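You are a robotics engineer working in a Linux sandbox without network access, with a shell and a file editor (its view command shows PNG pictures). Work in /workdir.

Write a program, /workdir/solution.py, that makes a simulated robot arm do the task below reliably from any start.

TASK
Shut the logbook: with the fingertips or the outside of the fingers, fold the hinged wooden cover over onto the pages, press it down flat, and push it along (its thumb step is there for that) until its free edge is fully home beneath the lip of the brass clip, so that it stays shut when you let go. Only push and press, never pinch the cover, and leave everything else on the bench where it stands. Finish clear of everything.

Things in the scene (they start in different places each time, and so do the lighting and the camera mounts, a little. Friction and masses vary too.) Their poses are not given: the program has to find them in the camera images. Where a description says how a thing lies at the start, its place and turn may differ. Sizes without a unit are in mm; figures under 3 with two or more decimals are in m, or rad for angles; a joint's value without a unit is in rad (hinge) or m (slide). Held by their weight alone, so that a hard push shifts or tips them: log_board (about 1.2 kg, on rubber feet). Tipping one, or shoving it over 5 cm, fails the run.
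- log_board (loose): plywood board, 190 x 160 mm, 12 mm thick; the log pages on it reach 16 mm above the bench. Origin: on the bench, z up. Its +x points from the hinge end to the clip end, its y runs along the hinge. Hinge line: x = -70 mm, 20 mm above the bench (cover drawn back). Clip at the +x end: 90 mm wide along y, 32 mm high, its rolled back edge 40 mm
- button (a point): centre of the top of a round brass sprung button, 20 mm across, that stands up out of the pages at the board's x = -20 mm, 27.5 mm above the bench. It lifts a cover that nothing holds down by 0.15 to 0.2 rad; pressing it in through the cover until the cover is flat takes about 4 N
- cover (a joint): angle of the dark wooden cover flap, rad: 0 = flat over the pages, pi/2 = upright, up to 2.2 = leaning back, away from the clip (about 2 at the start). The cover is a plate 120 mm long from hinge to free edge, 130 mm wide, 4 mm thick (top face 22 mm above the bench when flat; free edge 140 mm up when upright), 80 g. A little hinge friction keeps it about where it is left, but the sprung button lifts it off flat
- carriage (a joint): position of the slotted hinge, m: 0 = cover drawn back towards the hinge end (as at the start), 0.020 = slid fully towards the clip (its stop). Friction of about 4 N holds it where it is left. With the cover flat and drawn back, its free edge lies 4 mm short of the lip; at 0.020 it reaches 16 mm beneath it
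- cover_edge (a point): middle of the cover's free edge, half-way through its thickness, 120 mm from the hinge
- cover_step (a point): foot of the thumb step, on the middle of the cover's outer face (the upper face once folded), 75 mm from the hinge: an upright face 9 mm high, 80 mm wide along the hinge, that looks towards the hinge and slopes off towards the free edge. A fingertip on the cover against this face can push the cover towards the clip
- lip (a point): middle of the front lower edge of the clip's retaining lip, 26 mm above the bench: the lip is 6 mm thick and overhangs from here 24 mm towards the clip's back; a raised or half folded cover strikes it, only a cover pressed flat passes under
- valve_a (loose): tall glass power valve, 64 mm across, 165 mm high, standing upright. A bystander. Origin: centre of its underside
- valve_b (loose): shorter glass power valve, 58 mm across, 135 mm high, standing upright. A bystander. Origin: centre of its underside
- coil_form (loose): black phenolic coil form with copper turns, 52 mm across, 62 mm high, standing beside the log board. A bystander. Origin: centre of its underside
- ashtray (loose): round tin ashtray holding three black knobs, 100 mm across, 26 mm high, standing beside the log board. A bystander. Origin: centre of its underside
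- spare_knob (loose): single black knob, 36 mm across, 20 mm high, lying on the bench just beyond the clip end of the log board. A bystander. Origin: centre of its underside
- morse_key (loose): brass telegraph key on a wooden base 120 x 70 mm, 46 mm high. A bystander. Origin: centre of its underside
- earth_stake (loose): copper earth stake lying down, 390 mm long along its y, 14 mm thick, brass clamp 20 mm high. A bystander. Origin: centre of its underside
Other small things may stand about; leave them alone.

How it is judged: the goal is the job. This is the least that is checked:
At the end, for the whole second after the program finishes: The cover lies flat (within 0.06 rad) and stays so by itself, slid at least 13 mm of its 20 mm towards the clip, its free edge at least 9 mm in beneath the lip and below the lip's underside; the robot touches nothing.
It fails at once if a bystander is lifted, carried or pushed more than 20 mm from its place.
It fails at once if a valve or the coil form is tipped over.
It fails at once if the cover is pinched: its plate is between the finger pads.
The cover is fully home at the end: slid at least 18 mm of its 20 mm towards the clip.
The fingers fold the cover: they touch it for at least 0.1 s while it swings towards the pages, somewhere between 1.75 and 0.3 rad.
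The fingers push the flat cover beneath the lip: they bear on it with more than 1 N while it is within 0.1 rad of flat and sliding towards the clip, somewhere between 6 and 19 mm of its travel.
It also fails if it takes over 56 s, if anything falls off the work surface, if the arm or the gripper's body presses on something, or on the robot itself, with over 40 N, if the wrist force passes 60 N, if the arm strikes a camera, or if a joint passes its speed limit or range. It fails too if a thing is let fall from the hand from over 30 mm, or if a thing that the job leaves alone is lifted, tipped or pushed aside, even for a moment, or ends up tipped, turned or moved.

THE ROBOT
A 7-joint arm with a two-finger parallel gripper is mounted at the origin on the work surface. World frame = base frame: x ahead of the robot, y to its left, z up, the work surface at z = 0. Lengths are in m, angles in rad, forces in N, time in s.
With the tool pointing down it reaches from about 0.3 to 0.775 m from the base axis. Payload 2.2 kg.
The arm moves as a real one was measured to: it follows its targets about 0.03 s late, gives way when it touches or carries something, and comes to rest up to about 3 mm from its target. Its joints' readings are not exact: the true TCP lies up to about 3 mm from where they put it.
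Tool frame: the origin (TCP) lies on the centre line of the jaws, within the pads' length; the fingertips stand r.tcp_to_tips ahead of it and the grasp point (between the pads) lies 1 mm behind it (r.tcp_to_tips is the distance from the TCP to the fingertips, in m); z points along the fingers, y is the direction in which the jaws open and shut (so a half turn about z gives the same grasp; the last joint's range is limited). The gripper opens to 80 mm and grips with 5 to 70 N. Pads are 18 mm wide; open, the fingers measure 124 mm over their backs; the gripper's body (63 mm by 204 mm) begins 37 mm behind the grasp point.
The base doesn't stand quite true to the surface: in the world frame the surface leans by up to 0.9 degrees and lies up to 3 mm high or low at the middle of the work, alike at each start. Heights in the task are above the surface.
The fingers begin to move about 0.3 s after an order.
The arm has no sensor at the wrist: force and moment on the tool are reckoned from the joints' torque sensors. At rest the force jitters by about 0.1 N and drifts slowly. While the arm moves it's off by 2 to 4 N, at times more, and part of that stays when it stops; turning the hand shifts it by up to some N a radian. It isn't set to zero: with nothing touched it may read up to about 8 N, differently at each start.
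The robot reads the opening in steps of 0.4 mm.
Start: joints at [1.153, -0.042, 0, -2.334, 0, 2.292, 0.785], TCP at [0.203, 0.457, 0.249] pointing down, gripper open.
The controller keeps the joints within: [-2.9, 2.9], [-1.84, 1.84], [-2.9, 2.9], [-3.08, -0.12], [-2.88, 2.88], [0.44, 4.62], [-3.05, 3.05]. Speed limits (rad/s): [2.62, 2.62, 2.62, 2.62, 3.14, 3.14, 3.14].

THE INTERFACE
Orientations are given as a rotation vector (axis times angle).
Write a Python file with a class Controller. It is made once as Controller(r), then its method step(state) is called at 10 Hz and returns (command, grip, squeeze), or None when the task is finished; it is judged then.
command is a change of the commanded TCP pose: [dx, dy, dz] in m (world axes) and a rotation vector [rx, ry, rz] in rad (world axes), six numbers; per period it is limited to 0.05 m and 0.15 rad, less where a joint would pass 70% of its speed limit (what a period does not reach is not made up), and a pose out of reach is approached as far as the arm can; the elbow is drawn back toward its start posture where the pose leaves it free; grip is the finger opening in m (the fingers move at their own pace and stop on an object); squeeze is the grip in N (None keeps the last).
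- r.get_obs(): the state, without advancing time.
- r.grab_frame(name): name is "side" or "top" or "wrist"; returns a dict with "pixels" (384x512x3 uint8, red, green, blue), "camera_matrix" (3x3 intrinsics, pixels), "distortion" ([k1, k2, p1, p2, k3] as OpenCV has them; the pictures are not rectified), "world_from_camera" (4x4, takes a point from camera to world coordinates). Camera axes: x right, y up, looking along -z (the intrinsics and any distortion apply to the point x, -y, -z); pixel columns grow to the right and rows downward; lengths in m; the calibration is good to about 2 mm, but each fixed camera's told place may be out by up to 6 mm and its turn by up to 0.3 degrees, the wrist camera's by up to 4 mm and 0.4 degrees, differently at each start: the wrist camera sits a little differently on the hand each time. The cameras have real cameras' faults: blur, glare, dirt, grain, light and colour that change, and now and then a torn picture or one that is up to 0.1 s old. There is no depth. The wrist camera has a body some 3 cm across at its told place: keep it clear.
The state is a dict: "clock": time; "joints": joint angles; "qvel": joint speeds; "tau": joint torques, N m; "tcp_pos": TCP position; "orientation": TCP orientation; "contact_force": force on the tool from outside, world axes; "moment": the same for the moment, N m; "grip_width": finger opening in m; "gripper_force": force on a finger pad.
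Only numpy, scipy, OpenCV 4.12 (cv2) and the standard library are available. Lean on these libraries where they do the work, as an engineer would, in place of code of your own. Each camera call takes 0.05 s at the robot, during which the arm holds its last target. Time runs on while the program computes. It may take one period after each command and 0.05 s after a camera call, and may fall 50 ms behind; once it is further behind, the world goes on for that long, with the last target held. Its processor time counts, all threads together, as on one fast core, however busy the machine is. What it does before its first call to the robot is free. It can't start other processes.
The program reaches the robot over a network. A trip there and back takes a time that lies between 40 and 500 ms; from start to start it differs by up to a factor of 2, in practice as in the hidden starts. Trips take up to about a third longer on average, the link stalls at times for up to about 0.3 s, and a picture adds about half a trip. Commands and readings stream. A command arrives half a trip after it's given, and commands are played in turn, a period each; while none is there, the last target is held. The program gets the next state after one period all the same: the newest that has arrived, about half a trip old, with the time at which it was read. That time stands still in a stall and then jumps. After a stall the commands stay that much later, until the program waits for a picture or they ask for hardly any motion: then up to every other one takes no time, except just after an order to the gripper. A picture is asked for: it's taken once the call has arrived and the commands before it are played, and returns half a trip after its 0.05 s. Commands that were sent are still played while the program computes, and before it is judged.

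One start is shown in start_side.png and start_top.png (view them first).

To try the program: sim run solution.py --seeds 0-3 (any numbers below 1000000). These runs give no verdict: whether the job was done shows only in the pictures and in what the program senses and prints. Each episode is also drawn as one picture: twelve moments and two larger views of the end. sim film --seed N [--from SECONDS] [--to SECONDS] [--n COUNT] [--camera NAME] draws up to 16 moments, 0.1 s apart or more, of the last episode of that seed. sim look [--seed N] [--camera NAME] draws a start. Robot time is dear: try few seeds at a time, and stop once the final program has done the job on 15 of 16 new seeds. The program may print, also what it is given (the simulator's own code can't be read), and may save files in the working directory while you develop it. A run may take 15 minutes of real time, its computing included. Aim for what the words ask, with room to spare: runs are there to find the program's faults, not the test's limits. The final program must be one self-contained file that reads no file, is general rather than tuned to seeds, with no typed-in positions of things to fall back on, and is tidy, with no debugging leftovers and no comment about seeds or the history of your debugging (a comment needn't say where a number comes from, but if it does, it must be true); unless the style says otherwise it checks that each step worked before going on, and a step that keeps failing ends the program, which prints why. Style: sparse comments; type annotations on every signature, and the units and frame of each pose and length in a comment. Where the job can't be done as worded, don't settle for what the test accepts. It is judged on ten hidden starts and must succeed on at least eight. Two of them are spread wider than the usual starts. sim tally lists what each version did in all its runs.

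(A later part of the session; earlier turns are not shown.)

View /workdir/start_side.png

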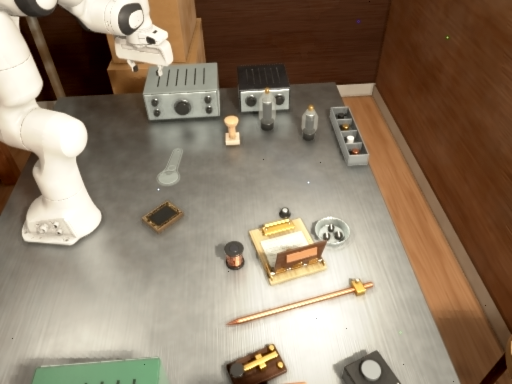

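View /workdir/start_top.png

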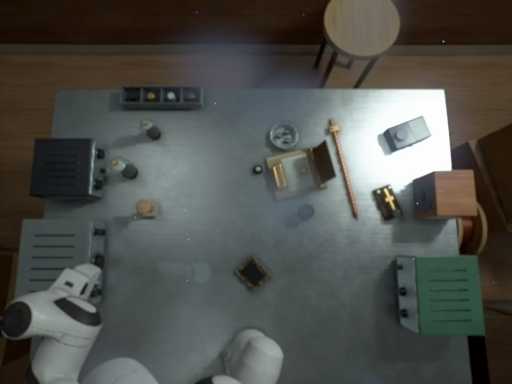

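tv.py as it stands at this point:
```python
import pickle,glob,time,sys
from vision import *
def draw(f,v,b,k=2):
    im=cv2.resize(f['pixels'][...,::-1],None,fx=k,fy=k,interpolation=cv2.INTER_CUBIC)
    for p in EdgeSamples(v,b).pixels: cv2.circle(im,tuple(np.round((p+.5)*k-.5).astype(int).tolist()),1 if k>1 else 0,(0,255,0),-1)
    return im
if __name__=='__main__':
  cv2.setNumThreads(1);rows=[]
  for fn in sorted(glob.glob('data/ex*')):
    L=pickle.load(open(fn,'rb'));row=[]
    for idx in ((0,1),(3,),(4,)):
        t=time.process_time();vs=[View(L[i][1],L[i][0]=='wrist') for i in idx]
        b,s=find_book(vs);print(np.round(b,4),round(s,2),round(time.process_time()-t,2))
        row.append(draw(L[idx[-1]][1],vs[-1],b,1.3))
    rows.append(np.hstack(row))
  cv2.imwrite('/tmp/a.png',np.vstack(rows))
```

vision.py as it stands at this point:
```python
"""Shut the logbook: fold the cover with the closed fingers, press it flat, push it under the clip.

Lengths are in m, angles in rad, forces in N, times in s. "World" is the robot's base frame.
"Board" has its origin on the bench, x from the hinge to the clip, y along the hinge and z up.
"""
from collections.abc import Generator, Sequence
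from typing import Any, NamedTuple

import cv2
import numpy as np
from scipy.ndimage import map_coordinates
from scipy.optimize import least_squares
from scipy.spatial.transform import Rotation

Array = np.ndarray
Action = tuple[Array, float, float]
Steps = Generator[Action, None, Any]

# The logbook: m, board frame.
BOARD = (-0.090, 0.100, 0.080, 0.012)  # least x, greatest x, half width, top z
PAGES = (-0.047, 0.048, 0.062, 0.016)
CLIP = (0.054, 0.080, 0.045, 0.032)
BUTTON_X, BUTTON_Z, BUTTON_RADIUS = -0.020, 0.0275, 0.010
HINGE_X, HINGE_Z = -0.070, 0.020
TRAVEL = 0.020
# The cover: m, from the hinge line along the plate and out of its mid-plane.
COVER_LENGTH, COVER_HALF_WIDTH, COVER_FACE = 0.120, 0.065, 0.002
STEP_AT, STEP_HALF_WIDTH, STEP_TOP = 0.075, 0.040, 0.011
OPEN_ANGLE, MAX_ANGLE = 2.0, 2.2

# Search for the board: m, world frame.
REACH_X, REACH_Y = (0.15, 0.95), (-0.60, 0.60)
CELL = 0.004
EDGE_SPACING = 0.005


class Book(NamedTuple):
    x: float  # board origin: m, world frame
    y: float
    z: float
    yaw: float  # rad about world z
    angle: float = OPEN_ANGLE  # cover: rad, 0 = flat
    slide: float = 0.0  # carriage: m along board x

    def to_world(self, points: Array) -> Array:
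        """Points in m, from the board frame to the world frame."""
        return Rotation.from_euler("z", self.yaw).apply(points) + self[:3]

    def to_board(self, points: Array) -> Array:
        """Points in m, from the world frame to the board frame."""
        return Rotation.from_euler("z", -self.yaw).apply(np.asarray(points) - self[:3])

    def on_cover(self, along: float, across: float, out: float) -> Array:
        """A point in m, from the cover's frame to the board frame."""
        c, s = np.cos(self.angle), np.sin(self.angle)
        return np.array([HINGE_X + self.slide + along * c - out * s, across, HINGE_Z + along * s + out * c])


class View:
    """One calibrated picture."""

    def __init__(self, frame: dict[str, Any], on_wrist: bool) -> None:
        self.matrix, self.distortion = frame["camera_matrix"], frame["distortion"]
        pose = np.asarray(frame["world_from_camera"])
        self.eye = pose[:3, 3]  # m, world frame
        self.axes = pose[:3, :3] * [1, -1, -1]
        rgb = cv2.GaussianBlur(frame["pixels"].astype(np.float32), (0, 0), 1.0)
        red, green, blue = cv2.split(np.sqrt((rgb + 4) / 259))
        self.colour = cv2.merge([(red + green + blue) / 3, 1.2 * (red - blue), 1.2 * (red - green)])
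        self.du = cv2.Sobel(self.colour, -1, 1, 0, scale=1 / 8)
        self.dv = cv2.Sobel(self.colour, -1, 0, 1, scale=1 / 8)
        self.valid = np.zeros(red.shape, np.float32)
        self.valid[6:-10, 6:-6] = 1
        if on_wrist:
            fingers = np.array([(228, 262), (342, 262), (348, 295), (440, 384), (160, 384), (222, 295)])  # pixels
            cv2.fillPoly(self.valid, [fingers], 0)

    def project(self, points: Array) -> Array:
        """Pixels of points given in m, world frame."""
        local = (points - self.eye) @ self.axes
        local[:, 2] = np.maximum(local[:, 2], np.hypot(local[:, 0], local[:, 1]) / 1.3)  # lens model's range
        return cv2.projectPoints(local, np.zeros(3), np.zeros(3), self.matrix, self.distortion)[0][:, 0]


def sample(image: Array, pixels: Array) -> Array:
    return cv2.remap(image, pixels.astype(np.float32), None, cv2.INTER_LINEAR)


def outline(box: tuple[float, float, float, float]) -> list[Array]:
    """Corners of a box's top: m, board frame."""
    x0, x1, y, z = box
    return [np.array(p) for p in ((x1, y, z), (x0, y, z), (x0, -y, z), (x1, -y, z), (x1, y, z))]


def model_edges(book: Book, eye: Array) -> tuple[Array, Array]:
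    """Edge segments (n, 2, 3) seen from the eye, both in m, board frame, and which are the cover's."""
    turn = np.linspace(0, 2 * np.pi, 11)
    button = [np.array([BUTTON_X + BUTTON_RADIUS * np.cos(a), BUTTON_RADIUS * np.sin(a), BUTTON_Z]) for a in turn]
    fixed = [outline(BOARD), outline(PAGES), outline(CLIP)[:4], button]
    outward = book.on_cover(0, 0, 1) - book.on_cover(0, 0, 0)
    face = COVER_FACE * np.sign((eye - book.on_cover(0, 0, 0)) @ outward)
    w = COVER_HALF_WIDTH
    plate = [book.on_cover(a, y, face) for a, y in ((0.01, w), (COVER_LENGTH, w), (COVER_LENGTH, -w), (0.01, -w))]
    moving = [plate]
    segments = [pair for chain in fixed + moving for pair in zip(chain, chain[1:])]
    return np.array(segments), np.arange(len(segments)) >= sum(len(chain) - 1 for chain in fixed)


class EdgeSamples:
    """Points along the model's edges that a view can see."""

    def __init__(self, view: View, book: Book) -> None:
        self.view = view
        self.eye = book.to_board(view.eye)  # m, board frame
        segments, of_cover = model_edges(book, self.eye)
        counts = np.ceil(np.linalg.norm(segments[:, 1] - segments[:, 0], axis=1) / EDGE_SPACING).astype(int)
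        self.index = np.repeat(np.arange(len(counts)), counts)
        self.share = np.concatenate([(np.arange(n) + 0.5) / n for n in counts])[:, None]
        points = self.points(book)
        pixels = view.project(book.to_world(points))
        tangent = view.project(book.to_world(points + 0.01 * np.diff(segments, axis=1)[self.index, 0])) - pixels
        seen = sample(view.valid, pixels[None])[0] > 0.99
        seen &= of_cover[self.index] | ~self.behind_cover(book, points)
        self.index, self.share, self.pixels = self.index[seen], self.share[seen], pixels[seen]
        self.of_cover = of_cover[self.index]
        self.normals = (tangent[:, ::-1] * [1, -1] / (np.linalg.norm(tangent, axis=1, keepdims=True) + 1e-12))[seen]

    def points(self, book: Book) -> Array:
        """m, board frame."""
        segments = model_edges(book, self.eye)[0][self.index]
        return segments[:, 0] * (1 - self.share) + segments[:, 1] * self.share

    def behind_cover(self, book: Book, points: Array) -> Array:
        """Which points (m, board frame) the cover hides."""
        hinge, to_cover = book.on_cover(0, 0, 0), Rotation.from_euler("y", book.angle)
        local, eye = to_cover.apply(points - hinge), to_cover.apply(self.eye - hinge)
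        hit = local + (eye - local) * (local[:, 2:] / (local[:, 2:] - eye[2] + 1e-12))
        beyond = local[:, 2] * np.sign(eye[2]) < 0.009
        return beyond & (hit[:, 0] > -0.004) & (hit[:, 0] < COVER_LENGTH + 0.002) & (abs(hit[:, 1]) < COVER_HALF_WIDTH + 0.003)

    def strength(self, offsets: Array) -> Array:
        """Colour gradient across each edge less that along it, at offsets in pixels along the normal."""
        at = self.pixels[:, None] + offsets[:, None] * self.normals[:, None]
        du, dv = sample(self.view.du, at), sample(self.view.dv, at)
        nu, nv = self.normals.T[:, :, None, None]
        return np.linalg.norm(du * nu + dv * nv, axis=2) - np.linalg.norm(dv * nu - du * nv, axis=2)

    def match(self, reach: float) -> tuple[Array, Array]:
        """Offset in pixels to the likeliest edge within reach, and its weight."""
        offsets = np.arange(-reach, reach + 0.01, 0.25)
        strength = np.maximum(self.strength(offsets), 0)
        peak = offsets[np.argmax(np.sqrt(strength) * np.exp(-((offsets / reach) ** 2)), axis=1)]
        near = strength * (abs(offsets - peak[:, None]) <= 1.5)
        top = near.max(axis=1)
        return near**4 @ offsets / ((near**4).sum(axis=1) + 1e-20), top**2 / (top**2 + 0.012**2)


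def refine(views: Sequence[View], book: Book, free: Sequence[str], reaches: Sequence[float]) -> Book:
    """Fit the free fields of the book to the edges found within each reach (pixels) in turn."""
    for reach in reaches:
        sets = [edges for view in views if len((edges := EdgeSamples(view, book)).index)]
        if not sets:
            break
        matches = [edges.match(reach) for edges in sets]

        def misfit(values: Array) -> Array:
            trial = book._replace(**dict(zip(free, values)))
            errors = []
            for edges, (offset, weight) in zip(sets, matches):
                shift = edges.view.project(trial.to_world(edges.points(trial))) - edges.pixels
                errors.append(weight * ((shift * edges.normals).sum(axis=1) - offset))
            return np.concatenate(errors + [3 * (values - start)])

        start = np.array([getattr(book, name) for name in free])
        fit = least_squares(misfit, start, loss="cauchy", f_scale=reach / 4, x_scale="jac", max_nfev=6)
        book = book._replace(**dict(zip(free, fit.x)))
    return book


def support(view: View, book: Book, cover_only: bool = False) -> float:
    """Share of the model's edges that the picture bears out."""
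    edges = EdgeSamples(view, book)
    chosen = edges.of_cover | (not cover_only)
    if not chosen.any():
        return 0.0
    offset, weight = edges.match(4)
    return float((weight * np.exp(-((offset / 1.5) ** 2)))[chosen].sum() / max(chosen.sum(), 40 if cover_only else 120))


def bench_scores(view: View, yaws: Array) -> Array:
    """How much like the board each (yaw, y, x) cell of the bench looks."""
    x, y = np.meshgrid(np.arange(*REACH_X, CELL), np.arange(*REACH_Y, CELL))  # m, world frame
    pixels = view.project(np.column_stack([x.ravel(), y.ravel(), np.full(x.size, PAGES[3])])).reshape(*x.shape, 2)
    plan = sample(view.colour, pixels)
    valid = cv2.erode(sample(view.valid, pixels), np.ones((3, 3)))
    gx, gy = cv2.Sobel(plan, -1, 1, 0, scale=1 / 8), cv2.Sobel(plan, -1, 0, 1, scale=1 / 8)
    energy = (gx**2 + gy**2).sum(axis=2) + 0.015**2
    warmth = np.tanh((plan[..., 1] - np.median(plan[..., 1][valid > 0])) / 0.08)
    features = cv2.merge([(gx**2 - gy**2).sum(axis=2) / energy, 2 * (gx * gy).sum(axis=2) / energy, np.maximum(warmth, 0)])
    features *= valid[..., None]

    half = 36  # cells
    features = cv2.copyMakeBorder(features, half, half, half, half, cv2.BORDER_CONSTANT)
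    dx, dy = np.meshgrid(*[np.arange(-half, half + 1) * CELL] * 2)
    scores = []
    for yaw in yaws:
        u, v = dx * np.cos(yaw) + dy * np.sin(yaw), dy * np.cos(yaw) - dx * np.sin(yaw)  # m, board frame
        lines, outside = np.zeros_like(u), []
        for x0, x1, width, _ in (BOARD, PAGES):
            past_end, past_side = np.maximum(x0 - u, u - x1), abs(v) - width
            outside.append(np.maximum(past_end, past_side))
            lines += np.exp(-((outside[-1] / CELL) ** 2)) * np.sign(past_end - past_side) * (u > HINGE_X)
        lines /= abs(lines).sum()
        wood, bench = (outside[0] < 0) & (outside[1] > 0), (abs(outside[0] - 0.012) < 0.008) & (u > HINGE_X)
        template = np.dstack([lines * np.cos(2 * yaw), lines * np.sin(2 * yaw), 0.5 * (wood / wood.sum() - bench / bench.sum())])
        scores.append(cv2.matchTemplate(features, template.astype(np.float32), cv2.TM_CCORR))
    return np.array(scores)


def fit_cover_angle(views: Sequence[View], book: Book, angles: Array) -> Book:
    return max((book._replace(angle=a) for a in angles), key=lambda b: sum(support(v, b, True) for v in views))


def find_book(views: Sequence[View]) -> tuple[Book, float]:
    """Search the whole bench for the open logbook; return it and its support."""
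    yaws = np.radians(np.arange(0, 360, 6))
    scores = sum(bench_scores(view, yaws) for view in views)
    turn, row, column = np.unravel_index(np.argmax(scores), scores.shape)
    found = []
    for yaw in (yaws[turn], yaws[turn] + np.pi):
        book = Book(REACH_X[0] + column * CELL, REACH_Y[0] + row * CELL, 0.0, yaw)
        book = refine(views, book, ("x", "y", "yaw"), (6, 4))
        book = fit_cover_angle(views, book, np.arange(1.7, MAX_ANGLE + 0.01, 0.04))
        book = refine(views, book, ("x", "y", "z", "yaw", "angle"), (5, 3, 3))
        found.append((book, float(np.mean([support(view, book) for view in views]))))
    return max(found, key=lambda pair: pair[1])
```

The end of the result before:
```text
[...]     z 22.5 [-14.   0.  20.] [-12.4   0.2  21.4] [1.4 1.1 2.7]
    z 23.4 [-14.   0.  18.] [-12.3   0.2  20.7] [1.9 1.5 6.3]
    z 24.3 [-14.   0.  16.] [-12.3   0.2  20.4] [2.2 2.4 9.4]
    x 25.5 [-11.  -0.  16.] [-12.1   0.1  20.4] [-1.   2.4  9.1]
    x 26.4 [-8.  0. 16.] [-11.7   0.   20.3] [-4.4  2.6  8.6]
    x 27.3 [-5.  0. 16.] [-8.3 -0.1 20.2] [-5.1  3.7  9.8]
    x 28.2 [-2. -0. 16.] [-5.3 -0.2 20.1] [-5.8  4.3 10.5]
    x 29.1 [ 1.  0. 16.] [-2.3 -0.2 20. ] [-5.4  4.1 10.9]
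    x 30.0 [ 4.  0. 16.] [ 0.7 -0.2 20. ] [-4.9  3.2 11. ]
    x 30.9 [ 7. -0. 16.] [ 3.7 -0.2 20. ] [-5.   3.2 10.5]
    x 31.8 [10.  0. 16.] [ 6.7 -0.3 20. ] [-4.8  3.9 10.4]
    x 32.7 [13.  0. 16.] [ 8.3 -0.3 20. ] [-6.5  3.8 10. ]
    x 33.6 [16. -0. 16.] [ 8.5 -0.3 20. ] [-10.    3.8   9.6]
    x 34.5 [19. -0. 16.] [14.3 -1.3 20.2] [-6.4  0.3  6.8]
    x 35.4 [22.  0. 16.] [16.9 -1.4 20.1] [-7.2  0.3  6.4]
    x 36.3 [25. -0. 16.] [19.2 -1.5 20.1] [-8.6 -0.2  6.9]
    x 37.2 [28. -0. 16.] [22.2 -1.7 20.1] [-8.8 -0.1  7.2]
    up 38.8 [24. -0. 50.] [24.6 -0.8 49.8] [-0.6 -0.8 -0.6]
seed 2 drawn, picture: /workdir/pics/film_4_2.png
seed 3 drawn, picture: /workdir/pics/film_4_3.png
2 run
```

```bash
cd /workdir; ls data; python3 -c "
import cv2,numpy as np,pickle,glob
rows=[]
for f in sorted(glob.glob('data/pr*')):
  L=pickle.load(open(f,'rb'))[0]
  im=[l[1]['pixels'][...,::-1] for l in L[2:]]
  rows+= [np.hstack(im[:4]),np.hstack(im[4:])]
cv2.imwrite('/tmp/a.jpg',np.vstack(rows),[1,90])
"
```

View /tmp/a.jpg

```text
ex_1799188710469026379.pkl
ex_1799188710815501834.pkl
pr_0.551_0.039.pkl
pr_0.574_-0.007.pkl
```

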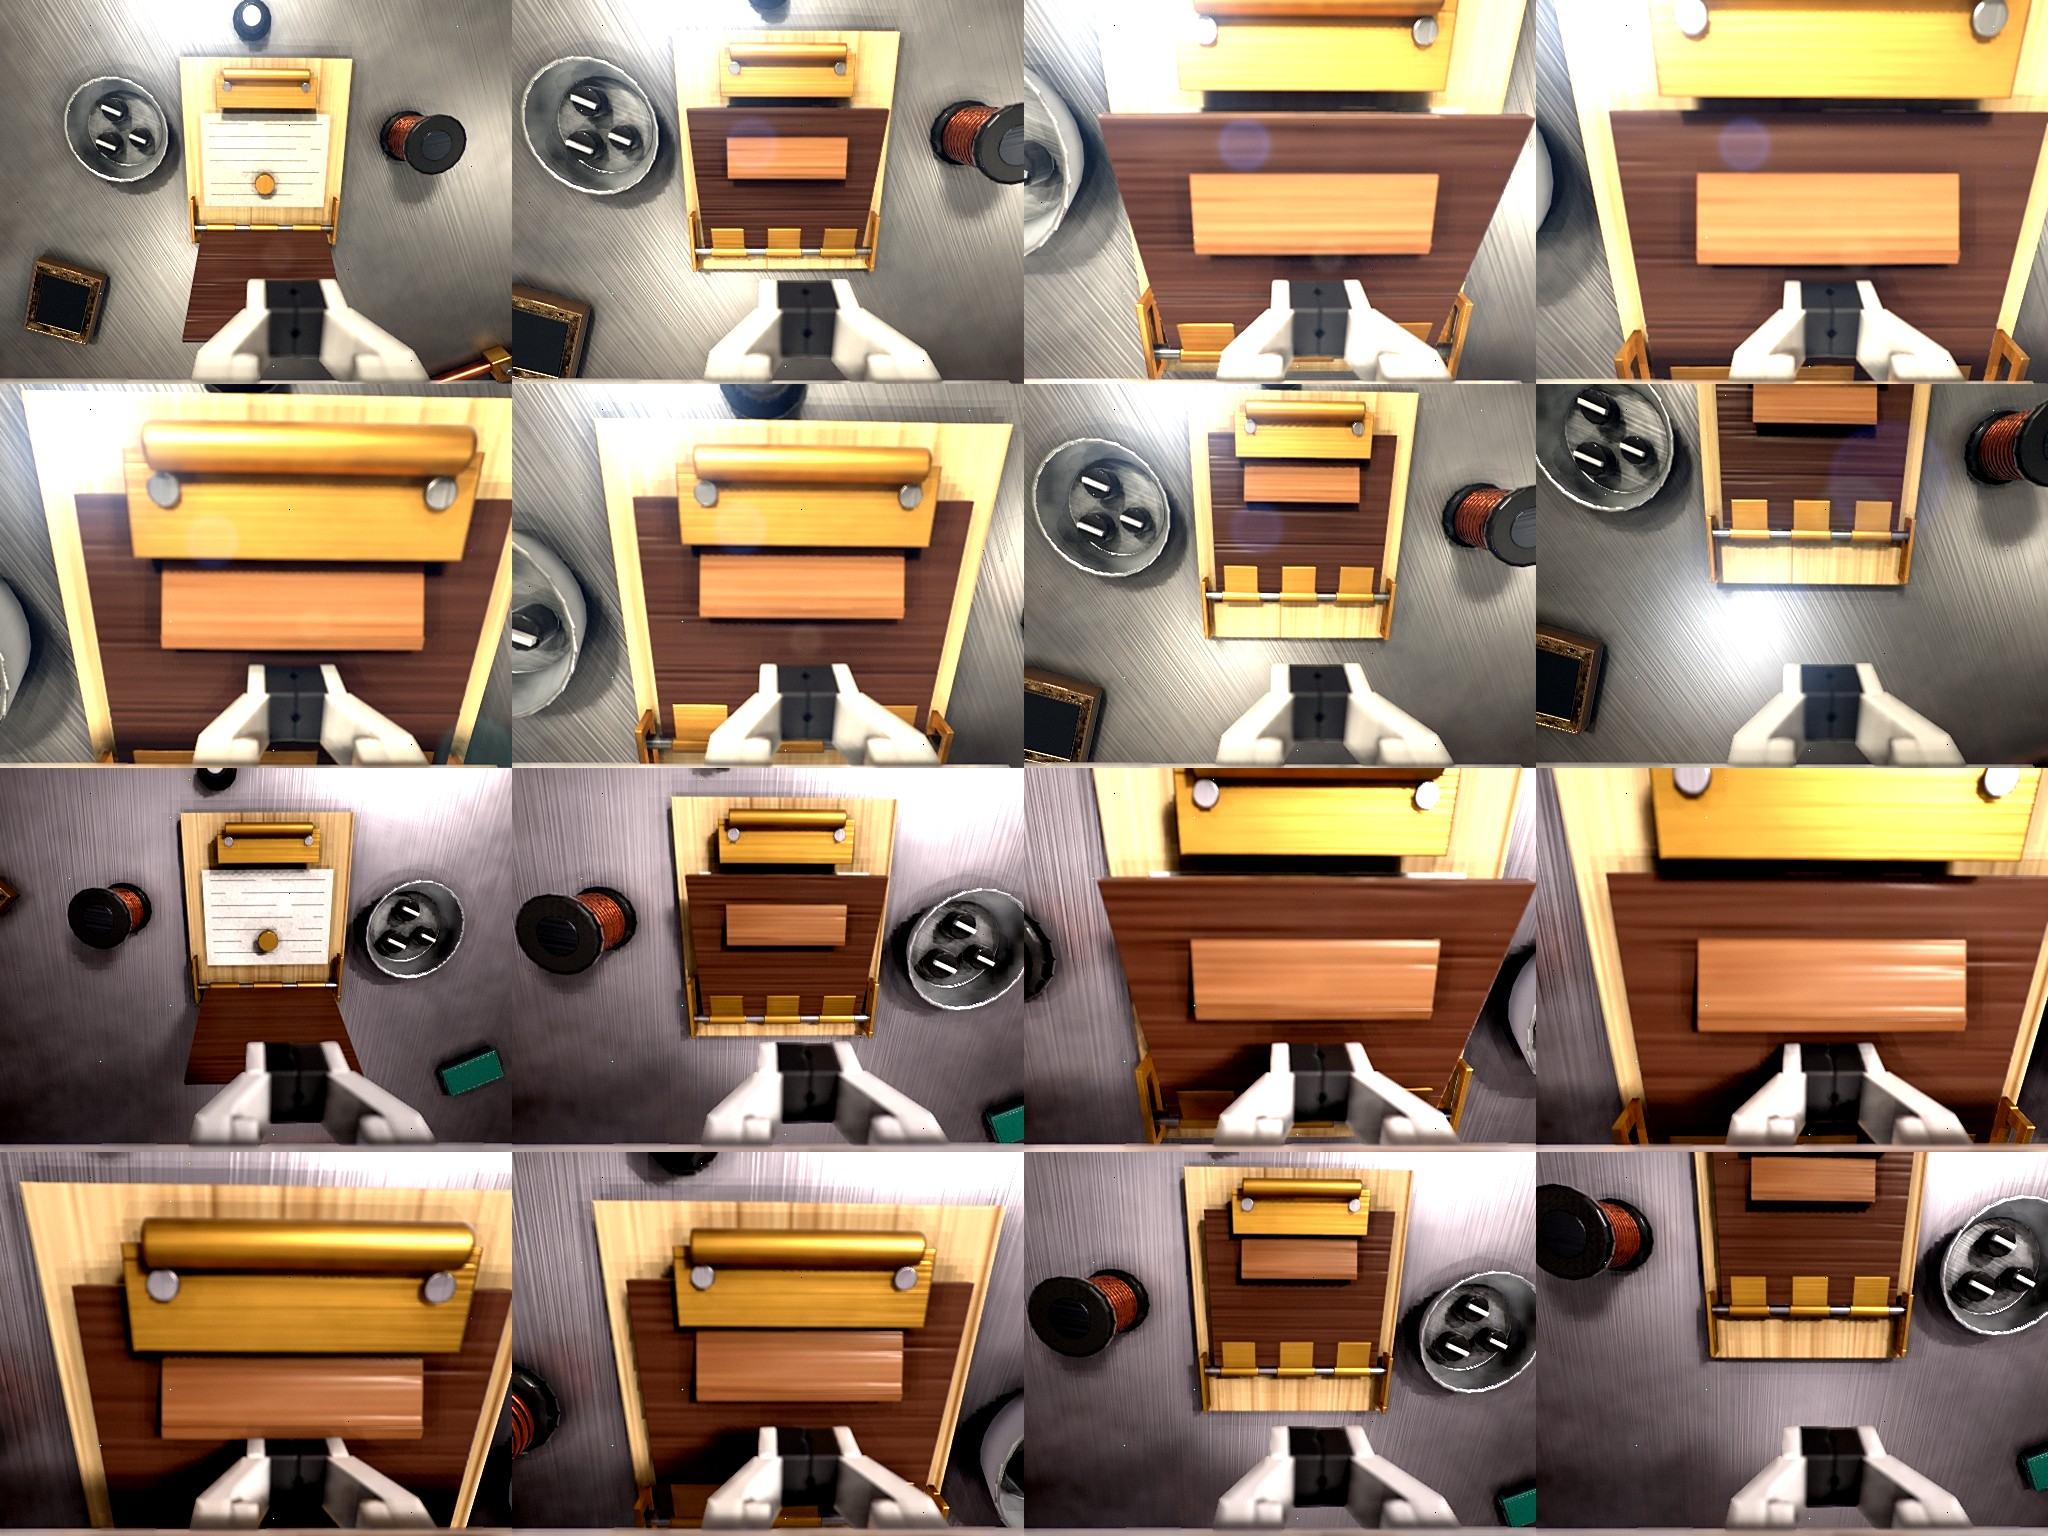

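```bash
cd /workdir; python3 - <<'E'
s=open('vision.py').read()
s=s.replace("STEP_AT, STEP_HALF_WIDTH, STEP_TOP = 0.075, 0.040, 0.011","STEP_AT, STEP_END, STEP_HALF_WIDTH, STEP_TOP = 0.075, 0.102, 0.040, 0.011")
s=s.replace("""    moving = [plate]
""","""    moving = [plate]
    if face > 0:
        w = STEP_HALF_WIDTH
        step = [(STEP_AT, w, STEP_TOP), (STEP_END, w, face), (STEP_END, -w, face), (STEP_AT, -w, STEP_TOP)]
        moving.append([book.on_cover(*corner) for corner in step + step[:1]])
""")
s+='''

def track_book(view: View, book: Book, angles: Sequence[float]) -> tuple[Book, float]:
    """Refit a roughly known book, trying these cover angles and every slide; return it and its support."""
    book = refine([view], book, ("x", "y", "z", "yaw"), (12, 6), with_cover=False)
    trials = [book._replace(angle=a, slide=s) for a in angles for s in np.linspace(0, TRAVEL, 11)]
    book = max(trials, key=lambda trial: support(view, trial, True, 4.0))
    book = refine([view], book, Book._fields, (6, 4, 3))
    return book, min(support(view, book), support(view, book, True))
'''
s=s.replace("reaches: Sequence[float]) -> Book:","reaches: Sequence[float],\n           with_cover: bool = True) -> Book:")
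s=s.replace("errors.append(weight * ((shift * edges.normals).sum(axis=1) - offset))","error = weight * ((shift * edges.normals).sum(axis=1) - offset)\n                errors.append(error[with_cover | ~edges.of_cover])")
s=s.replace("cover_only: bool = False) ->","cover_only: bool = False, tolerance: float = 1.5) ->").replace("edges.match(4)","edges.match(2.5 * tolerance)").replace("offset / 1.5","offset / tolerance").replace("picture bears out.","picture bears out, to a tolerance in pixels.")
open('vision.py','w').write(s)
E
cat > tv2.py <<'E'
from tv import *
import vision
np.set_printoptions(precision=4,suppress=True,linewidth=150)
cv2.setNumThreads(1)
for e in (.102,.104,.105,.106):
  vision.STEP_END=e;rows=[];print(e);S=[]
  for fn in sorted(glob.glob('data/pr*')):
    L,tr,b=pickle.load(open(fn,'rb'));b=Book(*b);row=[]
    for i,a in zip(range(3,9),(.2,.2,0,0,0,0)):
        t=time.process_time();v=View(L[i][1],True)
        if i==6: b=Book(*b.to_world(np.array([.008,0,0])),*b[3:])
        b,s=track_book(v,b._replace(angle=a),[.1,.2,.3,.4] if a else [0,.12]);S.append(s)
        if e==.104:print(i,np.array(b),round(s,2),round(time.process_time()-t,2))
        if i in(3,5,6,8):row.append(draw(L[i][1],v,b,1.01))
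    rows.append(np.hstack(row))
  print(np.mean(S))
  if e==.104:cv2.imwrite('/tmp/a.jpg',np.vstack(rows))
E
OMP_NUM_THREADS=1 python3 tv2.py
```

View /tmp/a.jpg

```text
0.102
0.6550640259366681
0.104
3 [ 0.5497  0.0376 -0.0015  1.1028  0.2088  0.0015] 0.63 0.15
4 [ 0.5495  0.0386 -0.0019  1.1019  0.2205  0.0014] 0.55 0.13
5 [ 0.5489  0.0387 -0.0021  1.1005 -0.0141 -0.0002] 0.56 0.08
6 [ 0.5557  0.0475 -0.0023  1.0931 -0.0161  0.0165] 0.5 0.09
7 [ 0.5569  0.049  -0.0023  1.0919 -0.0053  0.0211] 0.6 0.1
8 [ 0.5581  0.0494 -0.001   1.0957 -0.019   0.0207] 0.77 0.1
3 [ 0.574  -0.0081  0.0003  1.6426  0.2137  0.0015] 0.59 0.15
4 [ 0.5739 -0.0066  0.0002  1.6442  0.2178  0.0013] 0.58 0.13
5 [ 0.5732 -0.0067 -0.0004  1.6422 -0.0144 -0.0002] 0.57 0.08
6 [ 0.5735 -0.0018 -0.0006  1.6365 -0.013   0.016 ] 0.57 0.08
7 [ 0.5737 -0.0005 -0.0005  1.6408  0.0286  0.0215] 0.54 0.09
8 [ 0.5741 -0.0009 -0.0002  1.6404  0.025   0.0217] 0.73 0.1
0.5994327736153016
0.105
0.6120177863768158
0.106
0.5944520787604627
```

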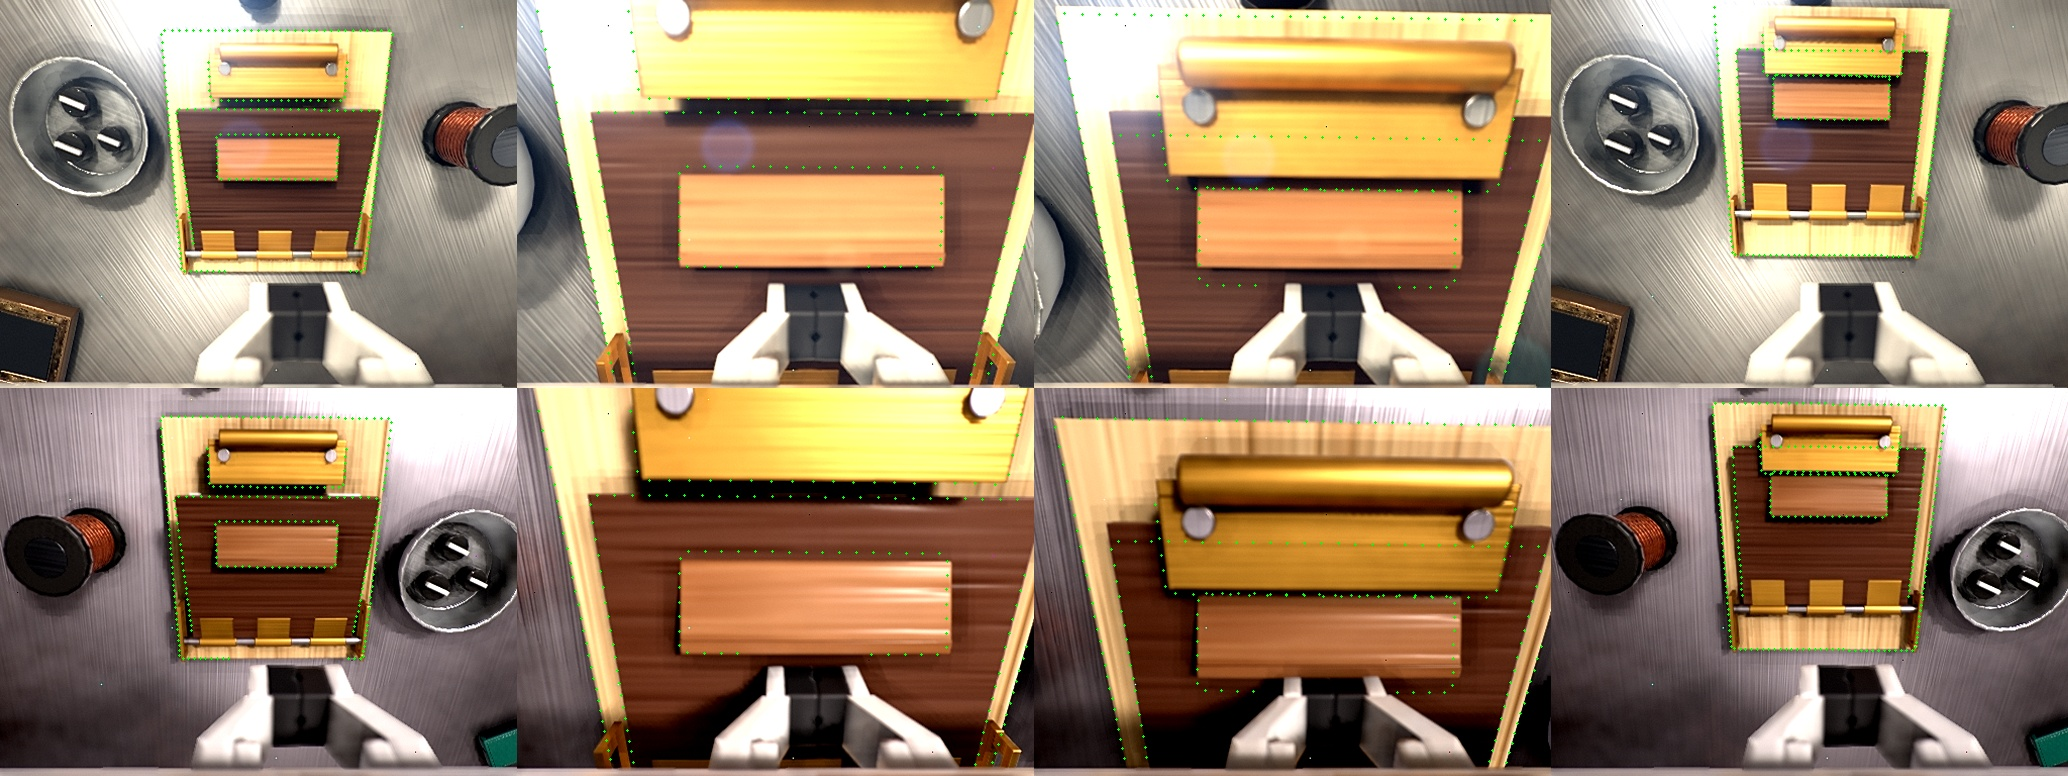

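```bash
cd /workdir; python3 - <<'E'
s=open('vision.py').read()
s=s.replace("""    def __init__(self, view: View, book: Book) -> None:
        self.view = view""","""    def __init__(self, view: View, book: Book, part: Part = "all") -> None:
        self.view = view""")
s=s.replace("from typing import Any, NamedTuple","from typing import Any, Literal, NamedTuple").replace("Steps = Generator[Action, None, Any]\n","Steps = Generator[Action, None, Any]\nPart = Literal[\"all\", \"board\", \"cover\"]\n")
s=s.replace("""        seen &= of_cover[self.index] | ~self.behind_cover(book, points)
""","""        under_clip = (points[:, 0] > CLIP[0]) & (abs(points[:, 1]) < CLIP[2] + 0.005) & (points[:, 2] < CLIP[3])
        seen &= np.where(of_cover[self.index], ~under_clip & (part != "board"),
                         ~self.behind_cover(book, points) & (part != "cover"))
""").replace("        self.of_cover = of_cover[self.index]\n","")
s=s.replace("with_cover: bool = True","part: Part = \"all\"").replace("edges := EdgeSamples(view, book)","edges := EdgeSamples(view, book, part)")
s=s.replace("error = weight * ((shift * edges.normals).sum(axis=1) - offset)\n                errors.append(error[with_cover | ~edges.of_cover])","errors.append(weight * ((shift * edges.normals).sum(axis=1) - offset))")
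a=s.index("def support");b=s.index("def bench_scores")
s=s[:a]+'''def support(view: View, book: Book, part: Part = "all", tolerance: float = 1.5) -> float:
    """Share of the model's edges that the picture bears out, to a tolerance in pixels."""
    edges = EdgeSamples(view, book, part)
    if not len(edges.index):
        return 0.0
    offset, weight = edges.match(2.5 * tolerance)
    return float(weight @ np.exp(-((offset / tolerance) ** 2)) / max(len(offset), 120 if part == "all" else 40))


'''+s[b:]
s=s.replace("support(v, b, True)","support(v, b, \"cover\")")
s=s[:s.index("def track_book")]+'''def track_book(view: View, book: Book, angles: Sequence[float]) -> tuple[Book, float]:
    """Refit a roughly known book, trying these cover angles and every slide; return it and its support."""
    origins = book.to_world(np.outer(np.arange(-0.008, 0.0161, 0.002), [1, 0, 0]))  # m, world frame
    trials = [book._replace(x=x, y=y) for x, y, _ in origins]
    book = max(trials, key=lambda trial: support(view, trial, "board", 4.0))
    book = refine([view], book, ("x", "y", "z", "yaw"), (10, 5), "board")
    trials = [book._replace(angle=a, slide=s) for a in angles for s in np.linspace(0, TRAVEL, 11)]
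    book = max(trials, key=lambda trial: support(view, trial, "cover", 4.0))
    book = refine([view], book, Book._fields, (6, 4, 3))
    return book, min(support(view, book, "board", 2.0), support(view, book, "cover", 2.0))
'''
s=s.replace("0.075, 0.102,","0.075, 0.101,")
open('vision.py','w').write(s)
E
sed -i 's/(.102,.104,.105,.106)/(.1,.1005,.101,.1015,.102)/; s/e==.104/e==.101/g; /if i==6/d' tv2.py; OMP_NUM_THREADS=1 python3 tv2.py
```

```text
0.1
0.6611210639000019
0.1005
0.6794130114337901
0.101
3 [ 0.5497  0.0376 -0.0015  1.103   0.2091  0.0015] 0.77 0.14
4 [ 0.5557  0.051  -0.0019  1.1045  0.2158 -0.0141] 0.4 0.12
5 [ 0.5515  0.0436 -0.0021  1.1011 -0.0173 -0.0017] 0.64 0.09
6 [ 0.5532  0.0426 -0.0023  1.0914 -0.0149  0.0077] 0.61 0.08
7 [ 0.5569  0.049  -0.0023  1.0924 -0.0069  0.0184] 0.69 0.09
8 [ 0.5582  0.0495 -0.0008  1.0969 -0.0276  0.02  ] 0.86 0.1
3 [ 0.574  -0.0081  0.0003  1.6425  0.2135  0.0015] 0.78 0.13
4 [ 0.5739 -0.0065  0.0002  1.645   0.2152 -0.0003] 0.7 0.12
5 [ 0.5732 -0.0067 -0.0004  1.6429 -0.014  -0.0001] 0.67 0.08
6 [ 0.5735 -0.0018 -0.0006  1.6367 -0.0136  0.0206] 0.75 0.09
7 [ 0.5737 -0.0004 -0.0006  1.6415  0.0288  0.0213] 0.79 0.09
8 [ 0.5741 -0.0009 -0.0002  1.6402  0.0232  0.0218] 0.78 0.1
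0.7038766517968881
0.1015
0.7208334914631851
0.102
0.7107892565533215
```

```bash
cd /workdir; python3 - <<'E'
s=open('vision.py').read()
a=s.index("def model_edges");b=s.index("class EdgeSamples")
s=s[:a]+'''def model_edges(book: Book, eye: Array) -> tuple[Array, Array, Array]:
    """Edge segments (n, 2, 3) for an eye, both in m, board frame; which are the cover's; their contrast."""
    turn = np.linspace(0, 2 * np.pi, 11)
    button = [np.array([BUTTON_X + BUTTON_RADIUS * np.cos(a), BUTTON_RADIUS * np.sin(a), BUTTON_Z]) for a in turn]
    outward = book.on_cover(0, 0, 1) - book.on_cover(0, 0, 0)
    face = COVER_FACE * np.sign((eye - book.on_cover(0, 0, 0)) @ outward)
    w = COVER_HALF_WIDTH
    plate = [book.on_cover(a, y, face) for a, y in ((0.01, -w), (COVER_LENGTH, -w), (COVER_LENGTH, w), (0.01, w))]
    w = STEP_HALF_WIDTH
    corners = [(STEP_AT, -w, STEP_TOP), (STEP_END, -w, COVER_FACE), (STEP_END, w, COVER_FACE), (STEP_AT, w, STEP_TOP)]
    step = [book.on_cover(*corner) for corner in corners + corners[:1]]
    chains = [(outline(BOARD), "board", ANY), (outline(PAGES), "board", ANY), (button, "board", ANY),
              (outline(CLIP)[:4], "board", WARMER), (plate, "cover", DARKER if book.angle < FOLDED else ANY),
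              (step, "cover" if face > 0 else "hidden", LIGHTER)]
    rows = [(pair, part, contrast) for chain, part, contrast in chains for pair in zip(chain, chain[1:])]
    segments, parts, contrasts = map(np.array, zip(*rows))
    return segments, parts, contrasts


'''.replace("which are the cover's; their contrast","their parts; their contrasts")+s[b:]
s=s.replace("segments, of_cover = model_edges","segments, parts, contrasts = model_edges")
a=s.index("        under_clip =");b=s.index("        self.index, self.share, self.pixels")
s=s[:a]+'''        at_clip = (points[:, 0] > PAGES[1] - 0.004) & (abs(points[:, 1]) < CLIP[2] + 0.005)
        at_clip &= (contrasts[self.index] == DARKER).all(axis=1)
        seen &= np.isin(parts[self.index], ("board", "cover") if part == "all" else part)
        seen &= ~np.where(parts[self.index] == "cover", at_clip, self.behind_cover(book, points))
'''+s[b:]
s=s.replace("        self.normals = (","        self.contrasts = contrasts[self.index]\n        self.normals = (")
s=s.replace("""        return np.linalg.norm(du * nu + dv * nv, axis=2) - np.linalg.norm(dv * nu - du * nv, axis=2)
""","""        across, along = du * nu + dv * nv, dv * nu - du * nv
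        right_way = (across * self.contrasts[:, None]).sum(axis=2) >= 0
        return right_way * (np.linalg.norm(across, axis=2) - np.linalg.norm(along, axis=2))
""")
s=s.replace("OPEN_ANGLE, MAX_ANGLE = 2.0, 2.2\n","""OPEN_ANGLE, MAX_ANGLE, FOLDED = 2.0, 2.2, 0.45  # rad
# The inside of an outline against its outside, in View.colour's channels.
ANY, LIGHTER, DARKER, WARMER = (0, 0, 0), (1, 0, 0), (-1, 0, 0), (0, 1, 0)
""")
s=s[:s.index("def track_book")]+'''def track_book(view: View, book: Book, angles: Sequence[float]) -> tuple[Book, float]:
    """Refit a roughly known book, trying these cover angles and every slide; return it and its support."""
    shifts = np.arange(-0.006, 0.0321, 0.002)  # m along board x
    origins = book.to_world(np.outer(shifts, [1, 0, 0]))  # m, world frame
    board = np.array([support(view, book._replace(x=x, y=y), "board", 4.0) for x, y, _ in origins]) - 8 * abs(shifts)
    cover = np.array([[support(view, book._replace(angle=a, slide=s), "cover", 4.0) for s in shifts] for a in angles])
    slides = shifts[:, None] - shifts
    scores = np.where(abs(slides - TRAVEL / 2) < TRAVEL / 2 + 0.001, cover[..., None] + board, -np.inf)
    a, c, b = np.unravel_index(np.argmax(scores), scores.shape)
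    book = book._replace(x=origins[b, 0], y=origins[b, 1], angle=angles[a], slide=slides[c, b])
    book = refine([view], book, Book._fields, (9, 5, 3))
    return book, min(support(view, book, "board", 2.0), support(view, book, "cover", 2.0))
'''
s=s.replace("0.075, 0.101,","0.075, 0.1015,")
open('vision.py','w').write(s)
E
sed -i 's/(.1,.1005,.101,.1015,.102)/(.101,.1015,.102)/; s/e==.101:/e==.1015:/g;s/i in(3,5,6,8)/i in(3,4,7,8)/' tv2.py; export OMP_NUM_THREADS=1; python3 tv2.py; python3 tv.py
```

```text
0.101
0.7119936415905177
0.1015
3 [ 0.5497  0.0376 -0.0016  1.103   0.2065  0.0007] 0.77 0.19
4 [ 0.5495  0.0385 -0.0018  1.1048  0.215  -0.0002] 0.56 0.17
5 [ 0.5489  0.0387 -0.0021  1.1003 -0.0137  0.    ] 0.79 0.11
6 [ 0.5501  0.0368 -0.0022  1.0914 -0.0161  0.0163] 0.56 0.1
7 [ 0.5569  0.049  -0.0023  1.0922 -0.0067  0.0179] 0.64 0.12
8 [ 0.5578  0.0489 -0.0014  1.0947 -0.0181  0.0208] 0.84 0.13
3 [ 0.574  -0.0081  0.0005  1.6421  0.2117  0.001 ] 0.74 0.19
4 [ 0.5738 -0.0065  0.0002  1.6451  0.2116 -0.0008] 0.69 0.16
5 [ 0.5732 -0.0067 -0.0004  1.6422 -0.0138 -0.0003] 0.75 0.11
6 [ 0.5736 -0.0019 -0.0005  1.6361 -0.0149  0.0185] 0.68 0.1
7 [ 0.5736 -0.0005 -0.0005  1.6403  0.0273  0.0211] 0.73 0.12
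8 [ 0.574  -0.0009 -0.0002  1.6408  0.031   0.0216] 0.77 0.13
0.7102125021701714
0.102
0.6890215894700441
[ 0.5508  0.1041 -0.0098  2.0507  1.8847  0.    ] 0.67 1.11
[ 5.5180e-01  1.0420e-01 -5.0000e-04  2.0525e+00  1.8889e+00  0.0000e+00] 0.82 0.52
[ 5.6780e-01  6.5400e-02 -3.2000e-03  5.2198e+00  2.2093e+00  0.0000e+00] 0.46 0.52
[ 5.4970e-01  3.5700e-02 -1.9000e-03  1.0263e+00  2.0229e+00  0.0000e+00] 0.63 1.05
[ 5.4970e-01  4.1500e-02 -2.0000e-04  1.0315e+00  2.0483e+00  0.0000e+00] 0.85 0.51
[ 0.5512  0.0386 -0.      1.0319  2.0371  0.    ] 0.68 0.52
```

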